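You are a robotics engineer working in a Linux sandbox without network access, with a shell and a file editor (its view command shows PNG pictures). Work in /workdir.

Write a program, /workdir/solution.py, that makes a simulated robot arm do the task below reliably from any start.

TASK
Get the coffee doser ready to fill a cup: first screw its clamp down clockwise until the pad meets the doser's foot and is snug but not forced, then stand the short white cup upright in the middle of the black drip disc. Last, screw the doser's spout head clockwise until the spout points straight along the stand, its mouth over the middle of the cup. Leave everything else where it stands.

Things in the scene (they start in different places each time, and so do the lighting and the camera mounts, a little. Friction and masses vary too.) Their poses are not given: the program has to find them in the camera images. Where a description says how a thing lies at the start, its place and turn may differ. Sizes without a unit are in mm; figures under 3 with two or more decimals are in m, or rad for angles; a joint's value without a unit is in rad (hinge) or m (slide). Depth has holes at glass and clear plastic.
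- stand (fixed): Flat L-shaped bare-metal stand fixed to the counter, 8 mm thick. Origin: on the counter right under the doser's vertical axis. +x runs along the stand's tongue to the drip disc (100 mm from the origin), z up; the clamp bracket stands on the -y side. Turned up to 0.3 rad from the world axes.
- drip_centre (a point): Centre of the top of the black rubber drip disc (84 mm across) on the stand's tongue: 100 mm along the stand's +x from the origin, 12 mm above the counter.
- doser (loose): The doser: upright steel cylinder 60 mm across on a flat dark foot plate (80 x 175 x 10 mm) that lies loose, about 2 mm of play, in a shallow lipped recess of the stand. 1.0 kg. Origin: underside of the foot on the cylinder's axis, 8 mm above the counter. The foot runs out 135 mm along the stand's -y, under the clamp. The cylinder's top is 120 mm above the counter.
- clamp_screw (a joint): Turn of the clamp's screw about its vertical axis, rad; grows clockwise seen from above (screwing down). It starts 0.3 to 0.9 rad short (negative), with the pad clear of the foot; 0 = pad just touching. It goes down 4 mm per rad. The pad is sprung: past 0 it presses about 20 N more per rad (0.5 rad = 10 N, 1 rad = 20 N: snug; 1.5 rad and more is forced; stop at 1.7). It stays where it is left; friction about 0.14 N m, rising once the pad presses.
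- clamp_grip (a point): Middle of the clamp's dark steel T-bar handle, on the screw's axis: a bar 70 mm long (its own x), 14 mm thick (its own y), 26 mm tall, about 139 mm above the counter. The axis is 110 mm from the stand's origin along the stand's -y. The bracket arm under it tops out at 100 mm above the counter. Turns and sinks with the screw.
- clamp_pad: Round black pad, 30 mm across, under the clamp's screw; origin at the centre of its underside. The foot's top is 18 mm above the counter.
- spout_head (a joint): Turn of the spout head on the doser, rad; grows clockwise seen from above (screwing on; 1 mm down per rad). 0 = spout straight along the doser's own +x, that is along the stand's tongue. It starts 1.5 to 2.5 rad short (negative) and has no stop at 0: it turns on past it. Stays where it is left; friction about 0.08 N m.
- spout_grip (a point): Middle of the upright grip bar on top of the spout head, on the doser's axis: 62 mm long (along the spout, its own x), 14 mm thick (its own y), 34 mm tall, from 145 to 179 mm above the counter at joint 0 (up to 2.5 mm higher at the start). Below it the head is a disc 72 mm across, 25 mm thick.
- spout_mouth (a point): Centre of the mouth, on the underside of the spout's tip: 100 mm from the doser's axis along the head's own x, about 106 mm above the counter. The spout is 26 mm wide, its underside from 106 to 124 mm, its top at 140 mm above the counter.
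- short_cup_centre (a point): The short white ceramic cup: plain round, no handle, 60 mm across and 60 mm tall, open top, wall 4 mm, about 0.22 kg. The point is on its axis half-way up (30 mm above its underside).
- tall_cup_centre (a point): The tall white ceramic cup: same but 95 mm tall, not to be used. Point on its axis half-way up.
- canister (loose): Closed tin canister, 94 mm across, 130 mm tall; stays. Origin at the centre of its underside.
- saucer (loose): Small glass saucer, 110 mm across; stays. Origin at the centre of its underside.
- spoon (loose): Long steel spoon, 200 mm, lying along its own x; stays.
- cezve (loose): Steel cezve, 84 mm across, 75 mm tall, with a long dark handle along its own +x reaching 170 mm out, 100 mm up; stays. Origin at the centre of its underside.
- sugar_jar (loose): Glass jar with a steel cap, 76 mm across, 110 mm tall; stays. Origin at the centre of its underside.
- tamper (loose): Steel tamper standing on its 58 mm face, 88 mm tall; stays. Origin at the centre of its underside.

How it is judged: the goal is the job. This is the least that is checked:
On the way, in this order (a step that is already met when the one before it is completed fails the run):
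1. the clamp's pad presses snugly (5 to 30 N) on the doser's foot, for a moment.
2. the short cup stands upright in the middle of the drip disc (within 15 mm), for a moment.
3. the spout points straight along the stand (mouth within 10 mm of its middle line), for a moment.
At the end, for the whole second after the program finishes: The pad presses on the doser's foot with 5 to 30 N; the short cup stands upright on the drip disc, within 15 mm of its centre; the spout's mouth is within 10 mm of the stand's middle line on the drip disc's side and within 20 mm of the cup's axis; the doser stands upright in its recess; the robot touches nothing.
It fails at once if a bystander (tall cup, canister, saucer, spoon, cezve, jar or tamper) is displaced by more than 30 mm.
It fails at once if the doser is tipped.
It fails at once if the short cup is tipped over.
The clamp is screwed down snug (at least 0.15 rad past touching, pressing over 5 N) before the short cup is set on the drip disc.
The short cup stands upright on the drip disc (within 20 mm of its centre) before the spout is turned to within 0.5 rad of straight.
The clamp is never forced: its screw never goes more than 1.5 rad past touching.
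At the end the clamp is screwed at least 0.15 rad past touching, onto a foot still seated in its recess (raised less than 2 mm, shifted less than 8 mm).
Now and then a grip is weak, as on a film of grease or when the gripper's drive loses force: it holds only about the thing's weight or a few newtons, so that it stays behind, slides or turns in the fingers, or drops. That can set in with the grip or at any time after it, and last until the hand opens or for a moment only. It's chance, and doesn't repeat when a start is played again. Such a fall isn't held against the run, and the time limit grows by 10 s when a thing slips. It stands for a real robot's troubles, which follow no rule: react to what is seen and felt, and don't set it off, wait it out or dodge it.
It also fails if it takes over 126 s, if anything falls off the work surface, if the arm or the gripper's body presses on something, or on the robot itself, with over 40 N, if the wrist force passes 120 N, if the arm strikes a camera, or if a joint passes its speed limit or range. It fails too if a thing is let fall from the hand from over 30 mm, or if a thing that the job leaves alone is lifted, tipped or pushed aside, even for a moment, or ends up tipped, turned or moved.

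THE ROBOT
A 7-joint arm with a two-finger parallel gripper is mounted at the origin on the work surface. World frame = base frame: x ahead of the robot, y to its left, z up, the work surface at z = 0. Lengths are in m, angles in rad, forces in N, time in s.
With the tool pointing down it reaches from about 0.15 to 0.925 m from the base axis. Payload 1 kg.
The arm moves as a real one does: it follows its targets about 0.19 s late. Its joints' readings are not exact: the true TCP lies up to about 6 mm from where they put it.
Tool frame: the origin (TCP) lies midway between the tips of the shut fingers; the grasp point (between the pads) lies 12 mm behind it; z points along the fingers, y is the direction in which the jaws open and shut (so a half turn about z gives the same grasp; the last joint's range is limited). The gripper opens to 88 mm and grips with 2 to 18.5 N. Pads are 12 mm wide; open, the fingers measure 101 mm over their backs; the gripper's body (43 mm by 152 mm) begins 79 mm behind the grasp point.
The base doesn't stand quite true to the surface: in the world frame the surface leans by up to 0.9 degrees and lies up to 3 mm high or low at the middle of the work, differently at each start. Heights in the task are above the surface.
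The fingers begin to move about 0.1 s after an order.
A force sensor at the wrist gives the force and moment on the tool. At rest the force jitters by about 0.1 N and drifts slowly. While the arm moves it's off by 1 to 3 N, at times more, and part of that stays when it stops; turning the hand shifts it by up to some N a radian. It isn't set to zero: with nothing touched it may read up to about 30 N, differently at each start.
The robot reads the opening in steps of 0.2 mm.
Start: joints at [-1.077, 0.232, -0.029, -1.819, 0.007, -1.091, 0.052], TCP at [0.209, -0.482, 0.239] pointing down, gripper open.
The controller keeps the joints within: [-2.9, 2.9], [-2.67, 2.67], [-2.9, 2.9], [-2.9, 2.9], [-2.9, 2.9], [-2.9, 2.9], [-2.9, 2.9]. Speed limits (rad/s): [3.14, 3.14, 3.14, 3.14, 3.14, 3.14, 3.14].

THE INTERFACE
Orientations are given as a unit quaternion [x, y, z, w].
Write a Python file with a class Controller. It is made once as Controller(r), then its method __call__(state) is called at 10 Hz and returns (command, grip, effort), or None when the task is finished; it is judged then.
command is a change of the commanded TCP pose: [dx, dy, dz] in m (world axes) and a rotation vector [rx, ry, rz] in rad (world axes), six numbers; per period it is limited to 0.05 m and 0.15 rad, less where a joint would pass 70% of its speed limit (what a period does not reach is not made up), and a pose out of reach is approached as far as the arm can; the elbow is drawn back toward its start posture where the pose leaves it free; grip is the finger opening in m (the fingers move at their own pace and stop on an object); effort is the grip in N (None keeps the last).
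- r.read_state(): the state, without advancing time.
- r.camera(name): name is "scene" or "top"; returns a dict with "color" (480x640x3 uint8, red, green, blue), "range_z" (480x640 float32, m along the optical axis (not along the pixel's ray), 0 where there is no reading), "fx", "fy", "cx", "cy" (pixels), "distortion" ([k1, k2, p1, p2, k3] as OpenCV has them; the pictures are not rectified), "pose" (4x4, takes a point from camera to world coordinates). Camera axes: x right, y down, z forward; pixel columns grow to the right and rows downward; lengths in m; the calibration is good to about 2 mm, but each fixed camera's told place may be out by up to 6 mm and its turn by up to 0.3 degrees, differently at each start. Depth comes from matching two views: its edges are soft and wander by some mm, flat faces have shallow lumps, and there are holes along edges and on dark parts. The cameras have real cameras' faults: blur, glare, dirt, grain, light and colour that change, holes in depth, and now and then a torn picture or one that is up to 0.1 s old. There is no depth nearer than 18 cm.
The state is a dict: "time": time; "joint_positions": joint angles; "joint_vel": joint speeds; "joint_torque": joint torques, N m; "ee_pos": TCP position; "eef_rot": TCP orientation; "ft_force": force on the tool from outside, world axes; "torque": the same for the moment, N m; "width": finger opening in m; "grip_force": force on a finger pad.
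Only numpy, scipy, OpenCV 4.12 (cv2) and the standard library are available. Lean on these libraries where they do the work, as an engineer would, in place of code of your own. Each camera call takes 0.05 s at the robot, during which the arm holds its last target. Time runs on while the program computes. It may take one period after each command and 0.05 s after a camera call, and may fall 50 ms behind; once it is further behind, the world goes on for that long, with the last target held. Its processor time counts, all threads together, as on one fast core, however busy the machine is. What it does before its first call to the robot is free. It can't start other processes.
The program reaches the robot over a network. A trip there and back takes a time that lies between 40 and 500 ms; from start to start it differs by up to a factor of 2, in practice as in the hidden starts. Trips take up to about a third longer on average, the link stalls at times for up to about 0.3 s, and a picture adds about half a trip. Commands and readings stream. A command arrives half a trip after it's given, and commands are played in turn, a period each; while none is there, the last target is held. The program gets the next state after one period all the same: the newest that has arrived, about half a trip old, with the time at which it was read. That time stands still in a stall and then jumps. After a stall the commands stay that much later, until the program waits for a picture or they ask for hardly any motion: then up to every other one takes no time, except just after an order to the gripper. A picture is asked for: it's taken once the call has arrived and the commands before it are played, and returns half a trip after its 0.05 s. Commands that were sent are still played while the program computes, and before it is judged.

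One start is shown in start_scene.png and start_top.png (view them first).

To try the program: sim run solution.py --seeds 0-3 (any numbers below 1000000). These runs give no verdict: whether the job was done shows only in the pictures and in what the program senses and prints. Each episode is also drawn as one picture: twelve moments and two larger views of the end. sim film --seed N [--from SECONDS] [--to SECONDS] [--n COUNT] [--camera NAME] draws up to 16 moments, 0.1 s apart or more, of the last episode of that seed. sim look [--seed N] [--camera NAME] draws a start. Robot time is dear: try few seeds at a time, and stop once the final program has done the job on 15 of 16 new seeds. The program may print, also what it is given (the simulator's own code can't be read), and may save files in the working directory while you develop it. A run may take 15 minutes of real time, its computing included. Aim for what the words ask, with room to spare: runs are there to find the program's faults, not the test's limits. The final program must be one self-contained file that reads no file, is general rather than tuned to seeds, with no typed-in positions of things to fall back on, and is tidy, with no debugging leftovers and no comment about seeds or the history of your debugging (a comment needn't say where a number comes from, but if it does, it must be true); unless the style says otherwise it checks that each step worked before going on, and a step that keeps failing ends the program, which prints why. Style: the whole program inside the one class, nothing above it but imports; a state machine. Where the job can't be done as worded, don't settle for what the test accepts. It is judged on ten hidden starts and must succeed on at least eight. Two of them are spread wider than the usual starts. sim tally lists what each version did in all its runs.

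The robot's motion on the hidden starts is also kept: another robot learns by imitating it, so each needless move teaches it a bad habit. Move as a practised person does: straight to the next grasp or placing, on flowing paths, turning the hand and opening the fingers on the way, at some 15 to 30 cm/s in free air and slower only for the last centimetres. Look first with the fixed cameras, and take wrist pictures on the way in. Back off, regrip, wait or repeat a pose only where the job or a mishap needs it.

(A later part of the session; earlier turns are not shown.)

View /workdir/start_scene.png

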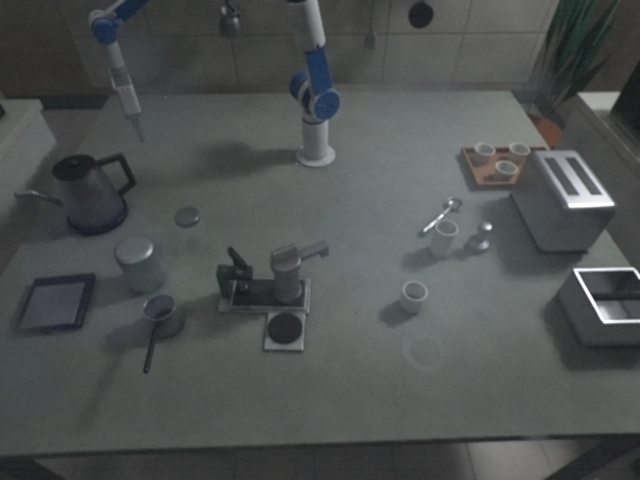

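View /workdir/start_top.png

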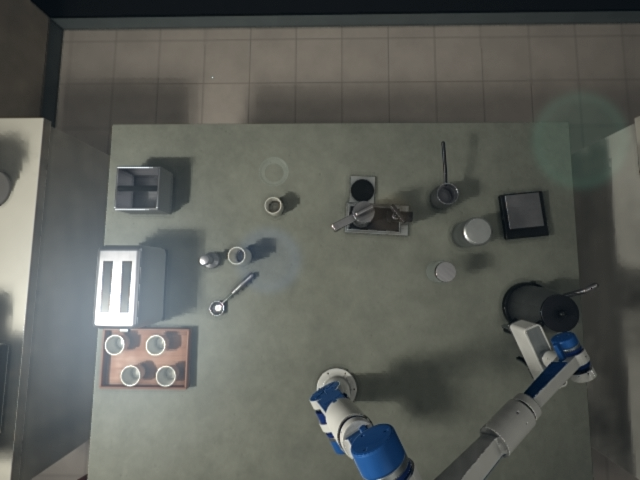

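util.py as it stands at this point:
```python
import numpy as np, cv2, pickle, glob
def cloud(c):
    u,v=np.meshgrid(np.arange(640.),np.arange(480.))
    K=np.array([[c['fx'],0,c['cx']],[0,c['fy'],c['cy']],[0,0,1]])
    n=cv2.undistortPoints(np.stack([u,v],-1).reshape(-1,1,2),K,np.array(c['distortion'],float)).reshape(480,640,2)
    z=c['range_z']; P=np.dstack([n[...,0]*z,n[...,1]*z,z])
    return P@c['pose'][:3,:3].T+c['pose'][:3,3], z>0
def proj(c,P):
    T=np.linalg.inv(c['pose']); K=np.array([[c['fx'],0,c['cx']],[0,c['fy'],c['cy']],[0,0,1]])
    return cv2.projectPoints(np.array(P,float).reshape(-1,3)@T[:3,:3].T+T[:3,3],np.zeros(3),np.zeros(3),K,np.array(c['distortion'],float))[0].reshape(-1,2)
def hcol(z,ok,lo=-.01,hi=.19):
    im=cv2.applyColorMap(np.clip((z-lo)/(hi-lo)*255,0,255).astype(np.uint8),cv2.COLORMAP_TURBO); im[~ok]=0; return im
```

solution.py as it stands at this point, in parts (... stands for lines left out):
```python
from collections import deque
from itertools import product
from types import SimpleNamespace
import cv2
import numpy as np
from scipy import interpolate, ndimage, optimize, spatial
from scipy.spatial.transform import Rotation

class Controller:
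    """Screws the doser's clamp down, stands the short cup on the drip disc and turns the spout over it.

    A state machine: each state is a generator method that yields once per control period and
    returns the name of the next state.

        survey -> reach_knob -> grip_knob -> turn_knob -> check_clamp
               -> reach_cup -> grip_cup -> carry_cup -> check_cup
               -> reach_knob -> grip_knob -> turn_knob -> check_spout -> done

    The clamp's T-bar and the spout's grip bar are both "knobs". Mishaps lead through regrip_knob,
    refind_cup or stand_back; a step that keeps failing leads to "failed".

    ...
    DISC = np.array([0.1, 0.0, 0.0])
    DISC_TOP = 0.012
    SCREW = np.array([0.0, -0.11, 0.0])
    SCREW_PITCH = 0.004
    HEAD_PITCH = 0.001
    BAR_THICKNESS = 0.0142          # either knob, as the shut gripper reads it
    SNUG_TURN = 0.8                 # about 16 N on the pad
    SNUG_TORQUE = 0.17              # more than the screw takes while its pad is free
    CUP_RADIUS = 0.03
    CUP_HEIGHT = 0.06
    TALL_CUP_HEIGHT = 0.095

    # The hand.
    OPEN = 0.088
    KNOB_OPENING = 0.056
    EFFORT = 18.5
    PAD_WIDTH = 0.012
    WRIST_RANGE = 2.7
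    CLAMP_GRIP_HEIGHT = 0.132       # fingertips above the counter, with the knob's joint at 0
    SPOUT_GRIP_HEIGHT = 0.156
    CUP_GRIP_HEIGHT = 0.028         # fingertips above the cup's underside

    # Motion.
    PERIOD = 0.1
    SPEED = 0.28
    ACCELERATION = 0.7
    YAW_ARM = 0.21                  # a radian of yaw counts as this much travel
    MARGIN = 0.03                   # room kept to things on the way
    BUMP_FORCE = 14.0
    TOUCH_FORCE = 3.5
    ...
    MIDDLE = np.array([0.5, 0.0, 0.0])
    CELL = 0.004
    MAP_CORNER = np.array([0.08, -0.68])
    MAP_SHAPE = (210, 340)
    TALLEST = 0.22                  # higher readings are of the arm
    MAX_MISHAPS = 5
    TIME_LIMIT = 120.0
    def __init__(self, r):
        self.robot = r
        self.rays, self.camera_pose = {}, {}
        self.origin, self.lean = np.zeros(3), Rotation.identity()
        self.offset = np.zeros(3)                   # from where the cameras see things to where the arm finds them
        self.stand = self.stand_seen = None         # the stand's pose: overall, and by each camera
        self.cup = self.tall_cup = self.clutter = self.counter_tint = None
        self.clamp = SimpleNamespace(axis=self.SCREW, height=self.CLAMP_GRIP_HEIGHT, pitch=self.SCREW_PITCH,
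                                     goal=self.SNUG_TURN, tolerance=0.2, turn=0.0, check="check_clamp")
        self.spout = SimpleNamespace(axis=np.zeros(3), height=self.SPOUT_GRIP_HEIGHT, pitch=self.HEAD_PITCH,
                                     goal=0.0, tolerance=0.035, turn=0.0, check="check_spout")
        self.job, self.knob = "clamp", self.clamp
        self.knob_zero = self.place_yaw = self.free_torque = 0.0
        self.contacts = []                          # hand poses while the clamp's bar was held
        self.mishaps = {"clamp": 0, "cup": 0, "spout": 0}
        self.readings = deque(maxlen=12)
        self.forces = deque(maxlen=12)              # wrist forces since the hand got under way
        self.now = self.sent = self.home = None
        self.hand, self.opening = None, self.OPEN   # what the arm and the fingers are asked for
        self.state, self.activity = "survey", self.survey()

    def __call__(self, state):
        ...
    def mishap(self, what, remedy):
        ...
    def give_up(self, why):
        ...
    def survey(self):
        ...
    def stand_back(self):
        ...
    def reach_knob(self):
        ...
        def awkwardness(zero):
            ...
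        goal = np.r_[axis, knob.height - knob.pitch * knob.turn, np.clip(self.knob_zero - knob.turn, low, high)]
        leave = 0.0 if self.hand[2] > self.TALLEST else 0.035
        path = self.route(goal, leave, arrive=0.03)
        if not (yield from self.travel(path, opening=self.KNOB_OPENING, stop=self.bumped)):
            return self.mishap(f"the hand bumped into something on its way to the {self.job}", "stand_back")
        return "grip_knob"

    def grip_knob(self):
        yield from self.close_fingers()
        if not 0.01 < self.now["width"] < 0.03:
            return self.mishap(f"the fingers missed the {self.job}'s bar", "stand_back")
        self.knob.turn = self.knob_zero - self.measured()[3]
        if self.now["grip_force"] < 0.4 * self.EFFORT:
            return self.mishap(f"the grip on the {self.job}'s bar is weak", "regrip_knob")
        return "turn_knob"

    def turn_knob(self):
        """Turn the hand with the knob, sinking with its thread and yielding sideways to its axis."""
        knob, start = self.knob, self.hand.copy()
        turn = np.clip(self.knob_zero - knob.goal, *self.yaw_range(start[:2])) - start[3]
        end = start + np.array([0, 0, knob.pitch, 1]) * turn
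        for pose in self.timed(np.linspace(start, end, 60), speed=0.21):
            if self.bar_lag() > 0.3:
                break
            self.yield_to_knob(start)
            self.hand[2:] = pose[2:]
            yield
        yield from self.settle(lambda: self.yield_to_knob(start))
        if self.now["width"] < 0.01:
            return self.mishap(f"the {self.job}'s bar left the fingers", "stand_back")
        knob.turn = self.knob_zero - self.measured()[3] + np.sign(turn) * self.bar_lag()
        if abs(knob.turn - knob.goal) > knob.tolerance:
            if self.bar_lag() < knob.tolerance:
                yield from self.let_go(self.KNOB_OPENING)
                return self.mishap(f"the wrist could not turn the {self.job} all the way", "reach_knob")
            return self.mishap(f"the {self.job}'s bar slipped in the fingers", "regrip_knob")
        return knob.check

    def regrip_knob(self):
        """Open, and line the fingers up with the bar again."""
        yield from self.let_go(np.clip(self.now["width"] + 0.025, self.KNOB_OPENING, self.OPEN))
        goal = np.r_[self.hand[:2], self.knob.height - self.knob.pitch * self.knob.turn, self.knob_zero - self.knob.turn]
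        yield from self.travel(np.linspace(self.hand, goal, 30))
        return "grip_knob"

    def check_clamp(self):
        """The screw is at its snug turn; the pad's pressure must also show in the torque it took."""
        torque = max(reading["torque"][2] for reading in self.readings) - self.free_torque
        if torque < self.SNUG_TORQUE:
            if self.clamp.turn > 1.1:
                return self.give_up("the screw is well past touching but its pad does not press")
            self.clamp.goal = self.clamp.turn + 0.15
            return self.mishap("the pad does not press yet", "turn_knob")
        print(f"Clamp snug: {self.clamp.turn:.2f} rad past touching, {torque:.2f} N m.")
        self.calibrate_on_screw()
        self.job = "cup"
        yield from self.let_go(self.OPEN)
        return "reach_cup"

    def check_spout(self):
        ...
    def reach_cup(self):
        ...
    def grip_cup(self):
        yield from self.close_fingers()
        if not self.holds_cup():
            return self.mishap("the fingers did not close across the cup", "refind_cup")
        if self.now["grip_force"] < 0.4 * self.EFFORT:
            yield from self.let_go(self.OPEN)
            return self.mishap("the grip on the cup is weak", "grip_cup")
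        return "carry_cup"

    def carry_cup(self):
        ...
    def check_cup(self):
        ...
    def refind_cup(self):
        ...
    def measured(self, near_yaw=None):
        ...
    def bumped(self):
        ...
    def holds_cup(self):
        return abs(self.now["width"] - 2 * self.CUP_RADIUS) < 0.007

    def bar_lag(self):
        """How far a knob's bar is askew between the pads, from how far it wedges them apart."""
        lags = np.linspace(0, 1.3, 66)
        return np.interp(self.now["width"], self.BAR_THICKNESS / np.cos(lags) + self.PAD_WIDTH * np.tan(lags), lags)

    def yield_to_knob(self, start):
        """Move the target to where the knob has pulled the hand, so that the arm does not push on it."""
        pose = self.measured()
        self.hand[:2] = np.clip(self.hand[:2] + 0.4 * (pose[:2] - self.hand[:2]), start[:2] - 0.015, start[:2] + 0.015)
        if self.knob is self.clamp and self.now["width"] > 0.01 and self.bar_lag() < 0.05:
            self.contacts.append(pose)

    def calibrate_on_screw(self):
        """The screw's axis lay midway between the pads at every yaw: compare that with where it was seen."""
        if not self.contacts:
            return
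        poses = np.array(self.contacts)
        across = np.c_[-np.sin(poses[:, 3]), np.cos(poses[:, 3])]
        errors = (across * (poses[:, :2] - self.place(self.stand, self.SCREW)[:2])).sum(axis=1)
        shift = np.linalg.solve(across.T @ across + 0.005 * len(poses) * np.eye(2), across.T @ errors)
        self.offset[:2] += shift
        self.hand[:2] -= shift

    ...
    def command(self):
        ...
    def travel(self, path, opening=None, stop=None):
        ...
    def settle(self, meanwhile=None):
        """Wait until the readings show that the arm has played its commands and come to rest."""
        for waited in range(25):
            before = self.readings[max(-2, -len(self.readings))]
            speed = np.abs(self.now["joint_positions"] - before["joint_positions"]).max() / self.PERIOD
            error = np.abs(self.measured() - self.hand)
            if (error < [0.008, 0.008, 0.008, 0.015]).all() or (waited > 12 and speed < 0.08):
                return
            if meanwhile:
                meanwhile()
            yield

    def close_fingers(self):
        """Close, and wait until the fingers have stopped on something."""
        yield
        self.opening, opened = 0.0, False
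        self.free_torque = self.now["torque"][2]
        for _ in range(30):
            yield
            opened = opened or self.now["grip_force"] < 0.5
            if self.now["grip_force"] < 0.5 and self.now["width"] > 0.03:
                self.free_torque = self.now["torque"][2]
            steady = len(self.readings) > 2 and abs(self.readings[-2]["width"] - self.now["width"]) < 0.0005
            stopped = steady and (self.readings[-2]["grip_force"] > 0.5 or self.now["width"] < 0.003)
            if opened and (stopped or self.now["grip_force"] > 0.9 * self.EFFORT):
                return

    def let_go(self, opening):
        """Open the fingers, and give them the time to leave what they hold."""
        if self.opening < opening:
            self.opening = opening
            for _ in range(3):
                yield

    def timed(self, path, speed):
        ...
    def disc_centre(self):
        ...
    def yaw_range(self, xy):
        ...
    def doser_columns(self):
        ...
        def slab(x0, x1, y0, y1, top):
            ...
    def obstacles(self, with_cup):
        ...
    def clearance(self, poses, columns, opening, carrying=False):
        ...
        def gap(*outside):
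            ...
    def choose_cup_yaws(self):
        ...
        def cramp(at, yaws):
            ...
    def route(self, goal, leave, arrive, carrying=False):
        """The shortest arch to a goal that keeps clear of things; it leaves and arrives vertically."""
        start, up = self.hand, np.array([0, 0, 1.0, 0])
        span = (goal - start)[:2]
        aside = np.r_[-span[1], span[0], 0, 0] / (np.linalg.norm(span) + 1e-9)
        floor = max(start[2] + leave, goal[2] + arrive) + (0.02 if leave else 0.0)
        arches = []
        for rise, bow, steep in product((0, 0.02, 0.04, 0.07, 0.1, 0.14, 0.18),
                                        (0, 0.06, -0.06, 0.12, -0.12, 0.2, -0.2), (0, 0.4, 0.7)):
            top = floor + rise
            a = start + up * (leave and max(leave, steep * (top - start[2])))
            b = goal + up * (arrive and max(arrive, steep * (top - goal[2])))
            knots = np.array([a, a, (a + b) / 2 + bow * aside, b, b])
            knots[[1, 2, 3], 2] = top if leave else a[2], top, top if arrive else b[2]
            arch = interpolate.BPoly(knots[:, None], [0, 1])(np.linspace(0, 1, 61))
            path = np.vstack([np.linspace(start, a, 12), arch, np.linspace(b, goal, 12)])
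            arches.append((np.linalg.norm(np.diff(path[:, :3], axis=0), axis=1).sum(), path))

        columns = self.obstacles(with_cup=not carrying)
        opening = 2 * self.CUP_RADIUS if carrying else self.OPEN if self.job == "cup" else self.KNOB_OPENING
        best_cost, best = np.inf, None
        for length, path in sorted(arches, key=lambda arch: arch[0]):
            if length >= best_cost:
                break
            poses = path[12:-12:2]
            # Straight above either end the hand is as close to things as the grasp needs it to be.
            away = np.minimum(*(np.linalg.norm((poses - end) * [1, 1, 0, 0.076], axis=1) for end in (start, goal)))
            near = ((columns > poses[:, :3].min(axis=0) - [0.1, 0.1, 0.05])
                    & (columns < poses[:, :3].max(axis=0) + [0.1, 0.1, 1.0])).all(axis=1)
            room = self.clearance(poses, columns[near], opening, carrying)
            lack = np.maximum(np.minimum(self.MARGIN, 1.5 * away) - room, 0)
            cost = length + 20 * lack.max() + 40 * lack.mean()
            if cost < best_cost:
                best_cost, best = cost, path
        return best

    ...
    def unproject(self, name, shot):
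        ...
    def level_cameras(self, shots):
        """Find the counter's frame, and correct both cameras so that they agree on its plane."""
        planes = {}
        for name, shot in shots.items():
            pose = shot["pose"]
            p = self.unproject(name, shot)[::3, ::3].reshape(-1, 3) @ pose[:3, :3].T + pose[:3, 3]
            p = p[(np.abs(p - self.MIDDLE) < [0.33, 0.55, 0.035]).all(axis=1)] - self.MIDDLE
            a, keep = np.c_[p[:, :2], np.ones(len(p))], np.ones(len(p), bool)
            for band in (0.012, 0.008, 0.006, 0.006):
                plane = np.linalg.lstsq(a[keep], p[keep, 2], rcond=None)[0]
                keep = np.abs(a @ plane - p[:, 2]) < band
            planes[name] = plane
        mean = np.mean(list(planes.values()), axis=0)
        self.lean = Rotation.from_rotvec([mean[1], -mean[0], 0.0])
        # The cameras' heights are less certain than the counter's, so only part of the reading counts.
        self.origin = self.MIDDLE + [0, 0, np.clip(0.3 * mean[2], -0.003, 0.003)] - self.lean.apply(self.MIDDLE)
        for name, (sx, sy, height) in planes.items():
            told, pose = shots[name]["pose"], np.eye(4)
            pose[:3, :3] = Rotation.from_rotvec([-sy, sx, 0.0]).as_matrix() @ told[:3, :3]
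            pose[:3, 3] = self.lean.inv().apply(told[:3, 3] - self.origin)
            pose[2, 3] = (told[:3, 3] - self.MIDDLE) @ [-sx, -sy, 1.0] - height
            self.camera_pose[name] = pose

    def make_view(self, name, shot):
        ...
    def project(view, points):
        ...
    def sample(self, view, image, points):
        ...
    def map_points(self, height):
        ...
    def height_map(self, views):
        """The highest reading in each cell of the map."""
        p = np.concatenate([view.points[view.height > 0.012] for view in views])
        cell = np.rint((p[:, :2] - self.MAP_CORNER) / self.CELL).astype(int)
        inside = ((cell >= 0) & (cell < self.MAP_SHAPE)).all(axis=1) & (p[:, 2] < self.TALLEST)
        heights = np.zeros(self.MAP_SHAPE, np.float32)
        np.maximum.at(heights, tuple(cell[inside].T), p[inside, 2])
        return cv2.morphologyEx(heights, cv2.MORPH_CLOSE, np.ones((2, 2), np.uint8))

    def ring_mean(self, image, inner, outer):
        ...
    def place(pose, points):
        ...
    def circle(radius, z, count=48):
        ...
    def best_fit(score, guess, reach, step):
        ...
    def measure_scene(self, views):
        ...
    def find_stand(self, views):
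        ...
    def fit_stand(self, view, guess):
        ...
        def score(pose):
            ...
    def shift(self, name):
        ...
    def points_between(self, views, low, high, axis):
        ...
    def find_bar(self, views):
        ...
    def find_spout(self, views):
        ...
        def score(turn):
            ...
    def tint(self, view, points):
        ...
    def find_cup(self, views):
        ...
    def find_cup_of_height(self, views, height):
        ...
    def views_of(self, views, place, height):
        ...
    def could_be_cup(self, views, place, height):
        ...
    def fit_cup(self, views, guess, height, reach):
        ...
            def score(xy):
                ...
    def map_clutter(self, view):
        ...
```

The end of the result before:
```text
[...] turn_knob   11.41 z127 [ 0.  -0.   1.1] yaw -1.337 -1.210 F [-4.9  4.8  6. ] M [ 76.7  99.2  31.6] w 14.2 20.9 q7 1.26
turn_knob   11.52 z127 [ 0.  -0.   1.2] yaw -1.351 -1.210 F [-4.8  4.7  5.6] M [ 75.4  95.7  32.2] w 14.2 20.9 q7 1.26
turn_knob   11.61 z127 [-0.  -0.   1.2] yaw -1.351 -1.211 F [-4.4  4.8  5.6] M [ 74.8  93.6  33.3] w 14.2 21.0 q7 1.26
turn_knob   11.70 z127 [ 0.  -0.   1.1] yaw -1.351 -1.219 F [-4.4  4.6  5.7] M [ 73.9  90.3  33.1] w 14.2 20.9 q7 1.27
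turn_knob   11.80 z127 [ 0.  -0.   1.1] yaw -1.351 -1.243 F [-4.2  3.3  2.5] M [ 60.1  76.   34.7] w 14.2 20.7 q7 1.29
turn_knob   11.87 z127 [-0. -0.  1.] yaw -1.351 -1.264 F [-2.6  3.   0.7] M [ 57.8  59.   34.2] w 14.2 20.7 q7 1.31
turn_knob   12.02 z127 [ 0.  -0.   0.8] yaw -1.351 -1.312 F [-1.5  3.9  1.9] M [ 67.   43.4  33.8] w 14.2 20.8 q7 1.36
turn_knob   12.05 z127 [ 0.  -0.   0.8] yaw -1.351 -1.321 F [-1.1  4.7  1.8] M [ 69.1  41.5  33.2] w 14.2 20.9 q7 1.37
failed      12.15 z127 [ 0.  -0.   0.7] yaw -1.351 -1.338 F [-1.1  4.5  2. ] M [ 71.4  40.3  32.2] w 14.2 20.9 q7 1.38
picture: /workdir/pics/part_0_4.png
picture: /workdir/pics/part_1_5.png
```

```bash
cd /workdir; cat > p5.py <<'E'
from util import *
from solution import Controller
np.set_printoptions(precision=2,suppress=True,linewidth=220)
ims=[]
for sd in (4,7,12,11,13,0):
    d=pickle.load(open('data/s%03d.pkl'%sd,'rb'));C=Controller(None)
    sh={n:d[n][0] for n in('top','scene')};C.level_cameras(sh); V={n:C.make_view(n,s) for n,s in sh.items()};C.measure_scene(V)
    v=V['scene'];c=C.place(C.stand_seen['scene'],C.SCREW);e=v.pose[:3,3]-c;e[2]=0;e/=np.linalg.norm(e);n=np.array([-e[1],e[0],0])
    Z,Y=np.meshgrid(np.arange(.21,.07,-.00025),np.arange(-.03,.03,.00025),indexing='ij')
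    im=C.sample(v,v.light,c+Y[...,None]*n+Z[...,None]*np.array([0,0,1]));im=cv2.cvtColor(cv2.normalize(im,None,0,255,cv2.NORM_MINMAX).astype(np.uint8),8)
    for z in range(80,210,10): y=(210-z)*4;im[y,::6]=(0,0,255);cv2.putText(im,str(z),(0,y),0,.4,(0,0,255))
    ims.append(im)
cv2.imwrite('a.png',np.hstack(ims))
for sd in range(8):
    d=pickle.load(open('data/r%d.pkl'%sd,'rb'));C=Controller(None)
    for k,v in d['vars'].items(): setattr(C,k,v)
    o=[]
    for l in d['log']:
        if l[0]=='check_clamp':break
        if l[0]=='turn_knob': C.now=l[1];o.append((C.stand[2]-C.measured(l[2][3])[3],l[1]['joint_torque'][6],l[1]['joint_vel'][6]))
    o=np.array(o);o=o[o[:,2]>.05];print(sd,'from %.2f'%o[0,0],np.interp(np.arange(-.6,.9,.1),o[:,0],o[:,1],left=0),o[-1])
E
python3 p5.py
```

View /workdir/a.png

View /workdir/pics/part_1_5.png

```text
0 from -0.54 [0.   0.21 0.22 0.23 0.23 0.23 0.23 0.25 0.27 0.29 0.3  0.31 0.33 0.34 0.35] [0.78 0.35 0.16]
1 from -0.47 [0.   0.   0.21 0.23 0.23 0.24 0.23 0.25 0.26 0.28 0.3  0.31 0.32 0.33 0.34] [0.78 0.34 0.17]
2 from -0.71 [0.21 0.23 0.24 0.25 0.25 0.26 0.27 0.28 0.29 0.31 0.33 0.34 0.36 0.36 0.37] [0.77 0.37 0.21]
3 from -0.50 [0.   0.01 0.23 0.24 0.24 0.24 0.25 0.27 0.29 0.31 0.33 0.35 0.36 0.37 0.38] [0.77 0.38 0.21]
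4 from -1.03 [0.22 0.22 0.22 0.22 0.22 0.22 0.24 0.25 0.26 0.28 0.3  0.31 0.31 0.32 0.32] [0.78 0.32 0.14]
5 from -0.82 [0.24 0.24 0.24 0.24 0.24 0.24 0.24 0.26 0.28 0.3  0.32 0.33 0.35 0.35 0.36] [1.19 0.45 0.23]
6 from -0.43 [0.   0.   0.2  0.22 0.22 0.23 0.23 0.25 0.27 0.29 0.31 0.32 0.34 0.34 0.35] [0.77 0.35 0.19]
7 from -0.43 [0.   0.   0.21 0.22 0.22 0.23 0.24 0.26 0.27 0.29 0.31 0.33 0.34 0.35 0.36] [0.77 0.36 0.19]
```

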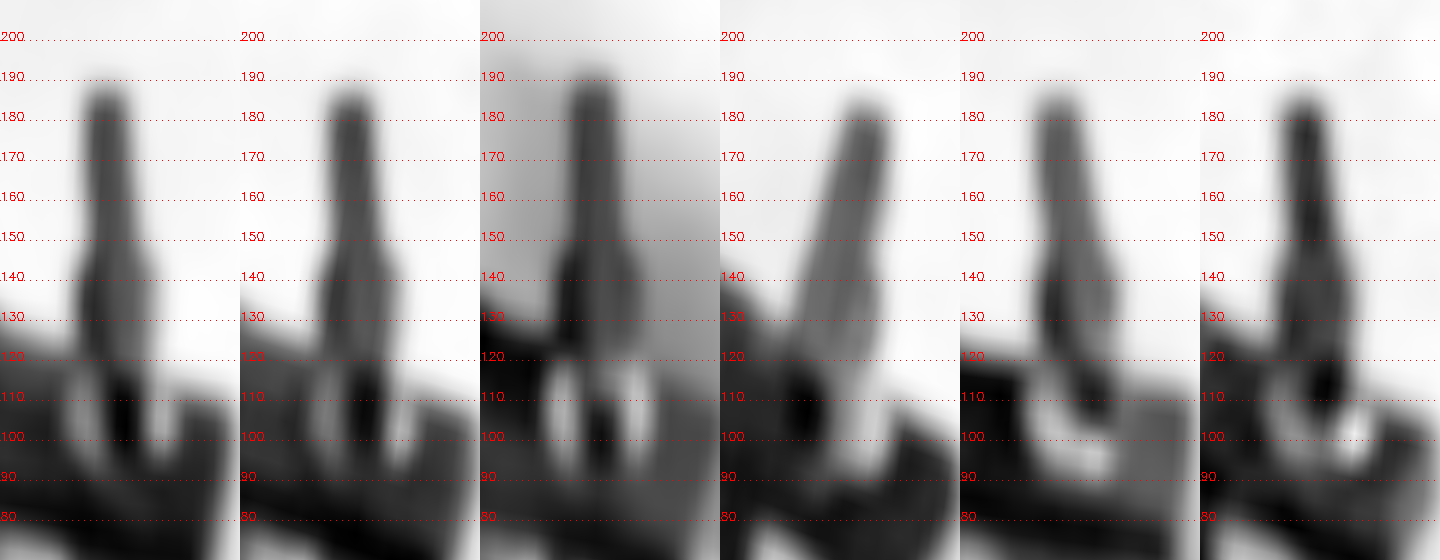

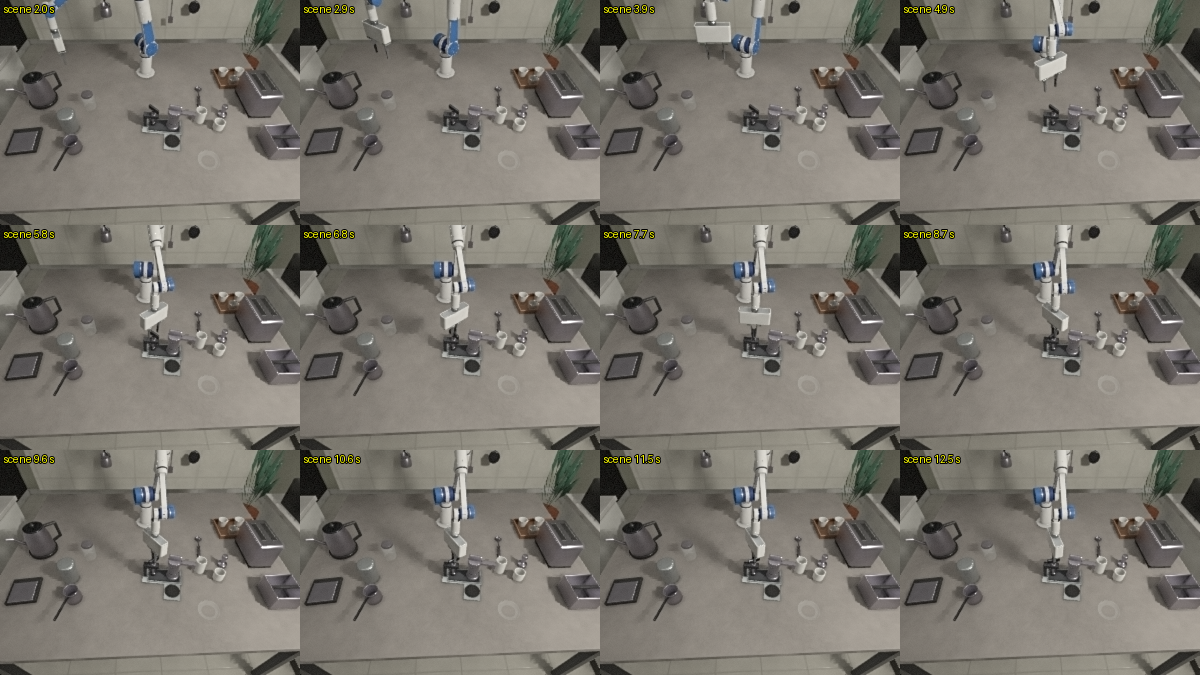

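```bash
cd /workdir; cat > ed.py <<'E'
class Ed:
    def __init__(s): s.t=open('solution.py').read()
    def rep(s,a,b):
        assert s.t.count(a)==1,(s.t.count(a),a)
        s.t=s.t.replace(a,b)
    def between(s,a,b,new):
        i=s.t.index(a);j=s.t.index(b,i);s.t=s.t[:i]+new+s.t[j:]
    def save(s): open('solution.py','w').write(s.t)
E
python3 - <<'E'
from ed import Ed
e=Ed()
e.rep("    SNUG_TORQUE = 0.17              # more than the screw takes while its pad is free\n","    SNUG_TORQUE_RISE = 0.04         # the least that a pressing pad adds to the screw's torque, N m\n")
e.rep("    SNUG_TURN","    HUB_DIAMETER = 0.022            # the round hub under the T-bar\n    SNUG_TURN")
e.rep("CLAMP_GRIP_HEIGHT = 0.132","CLAMP_GRIP_HEIGHT = 0.136")
e.rep("self.knob_zero = self.place_yaw = self.free_torque = 0.0","self.knob_zero = self.place_yaw = 0.0")
e.rep("        self.mishaps = {","        self.screw_torques = []                     # (turn, torque) while the screw was driven\n        self.mishaps = {")
e.between("    def grip_knob","    def regrip_knob",'''    def grip_knob(self):
        yield from self.close_fingers()
        if not 0.01 < self.now["width"] < 0.024:
            return self.mishap(f"the fingers missed the {self.job}'s bar", "stand_back")
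        if self.knob is self.clamp and abs(self.now["width"] - self.HUB_DIAMETER) < 0.001:
            self.clamp.height += 0.004
            return self.mishap("the fingers caught the hub under the clamp's bar", "regrip_knob")
        if self.now["grip_force"] < self.WEAK_GRIP:
            return self.mishap(f"the grip on the {self.job}'s bar is weak", "regrip_knob")
        return "turn_knob"

    def turn_knob(self):
        """Turn the hand with the knob, sinking with its thread and yielding sideways to its axis."""
        knob, start = self.knob, self.hand.copy()
        turn = np.clip(self.knob_zero - knob.goal, *self.yaw_range(start[:2])) - start[3]
        end = start + np.array([0, 0, knob.pitch, 1]) * turn
        slip_lag = self.bar_lag() + 0.25
        for pose in self.timed(np.linspace(start, end, 60), self.TURNING_RATE * self.YAW_ARM):
            if self.bar_lag() > slip_lag:
                break
            self.feel_knob(start)
            self.hand[2:] = pose[2:]
            yield
        yield from self.settle(lambda: self.feel_knob(start))
        if self.now["width"] < 0.01:
            return self.mishap(f"the {self.job}'s bar left the fingers", "stand_back")
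        knob.turn = self.knob_zero - self.measured()[3] + np.sign(turn) * self.bar_lag()
        if abs(knob.turn - knob.goal) <= knob.tolerance:
            return knob.check
        if abs(self.knob_zero - knob.goal - end[3]) > knob.tolerance / 2:
            yield from self.let_go(self.KNOB_OPENING)
            return self.mishap(f"the wrist could not turn the {self.job} all the way", "reach_knob")
        return self.mishap(f"the {self.job}'s bar did not follow the fingers", "regrip_knob")

''')
e.rep("    PAD_WIDTH =","    WEAK_GRIP = 7.0\n    PAD_WIDTH =")
e.rep("    YAW_ARM =","    TURNING_RATE = 1.0\n    YAW_ARM =")
e.rep("< 0.4 * self.EFFORT","< self.WEAK_GRIP")
e.between("        torque = max(reading","            if self.clamp.turn > 1.1",'''        torques = [torque for _, torque in sorted(self.screw_torques)]
        free = max(1, sum(turn < 0.1 for turn, _ in self.screw_torques))
        rise = np.median(torques[-5:]) - np.median(torques[:free]) if torques else 0.0
        if rise < self.SNUG_TORQUE_RISE:
''')
e.rep("if self.clamp.turn > 1.1","if self.clamp.turn > 1.0")
e.rep("{torque:.2f} N m.","torque up by {rise:.2f} N m.")
e.between("    def yield_to_knob","    def calibrate_on_screw",'''    def feel_knob(self, start):
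        """Move the target to where the knob has pulled the hand, and note what the clamp's screw feels like."""
        pose = self.measured()
        if self.now["width"] < 0.01:
            return
        self.hand[:2] = np.clip(self.hand[:2] + 0.4 * (pose[:2] - self.hand[:2]), start[:2] - 0.015, start[:2] + 0.015)
        if self.knob is self.clamp:
            if self.bar_lag() < 0.05:
                self.contacts.append(pose)
            if self.now["joint_vel"][6] > 0.1:
                # The last joint's own torque: unlike the wrist sensor's, it does not drift with the yaw.
                self.screw_torques.append((self.knob_zero - pose[3] - self.bar_lag(), self.now["joint_torque"][6]))

''')
e.between("    def close_fingers","    def let_go",'''    def close_fingers(self):
        """Close, and wait until the fingers have stopped on something."""
        yield
        was_open, seen_open = self.opening, False
        self.opening = 0.0
        for _ in range(30):
            yield
            before, now = self.readings[-2], self.now
            seen_open = seen_open or now["grip_force"] < 0.5
            stopped = abs(before["width"] - now["width"]) < 0.0005 and (before["grip_force"] > 0.5 or now["width"] < 0.003)
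            if seen_open and now["width"] < was_open - 0.003 and (stopped or now["grip_force"] > 0.9 * self.EFFORT):
                return

''')
e.rep("self.readings[max(-2, -len(self.readings))]","self.readings[-2]")
e.rep('''        p = np.concatenate([view.points[view.height > 0.012] for view in views])
''','''        def without_arm(view):
            return view.points[(view.height > 0.012) & (cv2.dilate(view.height, np.ones((13, 13))) < self.TALLEST)]

        p = np.concatenate([without_arm(view) for view in views])
''')
e.rep(".all(axis=1) & (p[:, 2] < self.TALLEST)",".all(axis=1)")
e.save()
E
cat > plan.py <<'E'
from util import *
import time,sys
from solution import Controller
np.set_printoptions(precision=2,suppress=True,linewidth=200)
ims=[]
for f in sorted(glob.glob('data/s*'))[int(sys.argv[1]):int(sys.argv[2])]:
    d=pickle.load(open(f,'rb')); C=Controller(None);C.now=dict(d['st'])
    sh={n:d[n][0] for n in('top','scene')};C.level_cameras(sh);C.hand=C.measured(0.);V={n:C.make_view(n,s) for n,s in sh.items()};assert C.measure_scene(V) is None
    im=np.zeros((620,900,3),np.uint8);px=lambda p:(int(450-p[1]*850),int(700-p[0]*850)-20)
    for p in C.obstacles(True): cv2.circle(im,px(p),3,cv2.applyColorMap(np.uint8([[min(255,p[2]*1200)]]),cv2.COLORMAP_TURBO)[0,0].tolist(),-1)
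    cv2.circle(im,px(C.disc_centre()),35,(90,90,90),1)
    o=[]
    def go(goal,l,a,col,c=False):
        t=time.process_time();P=C.route(goal,l,a,c);t=time.process_time()-t;Q=C.timed(P,C.SPEED)
        o.append('%.1fs z%.0f cpu%.2f'%(len(Q)/10,1000*P[:,2].max(),t))
        for q in Q: cv2.circle(im,px(q),2,col,-1);cv2.circle(im,(px(q)[0],int(615-q[2]*600)),1,col,-1)
        C.hand=goal.copy()
    def body(g): cv2.polylines(im,[np.array([px(p) for p in C.place(g[[0,1,3]],[(-.022,-.076,0),(.022,-.076,0),(.022,.076,0),(-.022,.076,0)])])],True,(200,200,200))
    go(np.r_[C.place(C.stand,C.SCREW)[:2],.138,C.stand[2]-C.clamp.turn],0,.03,(255,255,255))
    C.clamp.turn=.8;C.hand[3]=C.stand[2]-.8;C.job='cup';C.yaw_range=lambda xy:(np.arctan2(xy[1],xy[0])-2.7,np.arctan2(xy[1],xy[0])+2.7)
    a,b=C.choose_cup_yaws()
    go(np.r_[C.cup+[0,0,.028],a],.03,.045,(0,255,255));body(C.hand)
    go(np.r_[C.disc_centre()+[0,0,.028],b],.03,.025,(255,0,255),True);body(C.hand)
    C.cup=C.disc_centre();C.job='spout'
    go(np.r_[C.stand[:2],.158,C.stand[2]-C.spout.turn],.035,.03,(0,255,0))
    print(f,o,np.array([a,b])-C.stand[2]);ims.append(cv2.resize(im,None,fx=.7,fy=.7,interpolation=cv2.INTER_AREA))
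cv2.imwrite('a.png',np.vstack([np.hstack(ims[i:i+3]) for i in range(0,len(ims)-2,3)]))
E
python3 plan.py 0 12
```

View /workdir/a.png

```text
data/s000.pkl ['2.6s z240 cpu0.02', '2.7s z216 cpu0.04', '2.2s z82 cpu0.03', '2.6s z219 cpu0.03'] [-0.44 -0.3 ]
data/s001.pkl ['3.5s z237 cpu0.03', '2.8s z216 cpu0.05', '1.9s z118 cpu0.05', '2.9s z219 cpu0.03'] [0.76 0.2 ]
data/s002.pkl ['3.2s z246 cpu0.02', '2.8s z242 cpu0.05', '2.9s z150 cpu0.08', '2.6s z219 cpu0.03'] [0.36 0.  ]
data/s003.pkl ['2.9s z244 cpu0.02', '3.5s z242 cpu0.04', '3.2s z146 cpu0.06', '2.9s z219 cpu0.02'] [-0.24  0.1 ]
data/s004.pkl ['3.0s z233 cpu0.02', '2.6s z216 cpu0.04', '2.4s z143 cpu0.06', '2.9s z219 cpu0.03'] [-1.44 -0.3 ]
data/s005.pkl ['3.4s z244 cpu0.02', '3.0s z216 cpu0.04', '2.3s z117 cpu0.05', '2.6s z219 cpu0.02'] [ 0.56 -0.3 ]
data/s006.pkl ['2.8s z235 cpu0.03', '3.2s z199 cpu0.05', '2.3s z100 cpu0.04', '2.8s z219 cpu0.03'] [0.56 0.3 ]
data/s007.pkl ['2.8s z245 cpu0.02', '3.0s z242 cpu0.04', '3.0s z174 cpu0.06', '2.5s z219 cpu0.02'] [-0.04  0.3 ]
data/s008.pkl ['3.3s z235 cpu0.02', '2.6s z199 cpu0.03', '1.7s z100 cpu0.03', '2.7s z219 cpu0.02'] [-0.14  0.  ]
data/s009.pkl ['3.2s z233 cpu0.02', '2.6s z199 cpu0.02', '1.8s z100 cpu0.03', '2.6s z219 cpu0.02'] [-0.14  0.2 ]
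data/s010.pkl ['2.9s z239 cpu0.02', '3.1s z216 cpu0.02', '3.2s z174 cpu0.05', '2.6s z219 cpu0.02'] [-1.34 -0.3 ]
data/s011.pkl ['2.5s z236 cpu0.03', '3.1s z216 cpu0.06', '3.1s z122 cpu0.06', '2.8s z219 cpu0.03'] [-0.94 -0.2 ]
```

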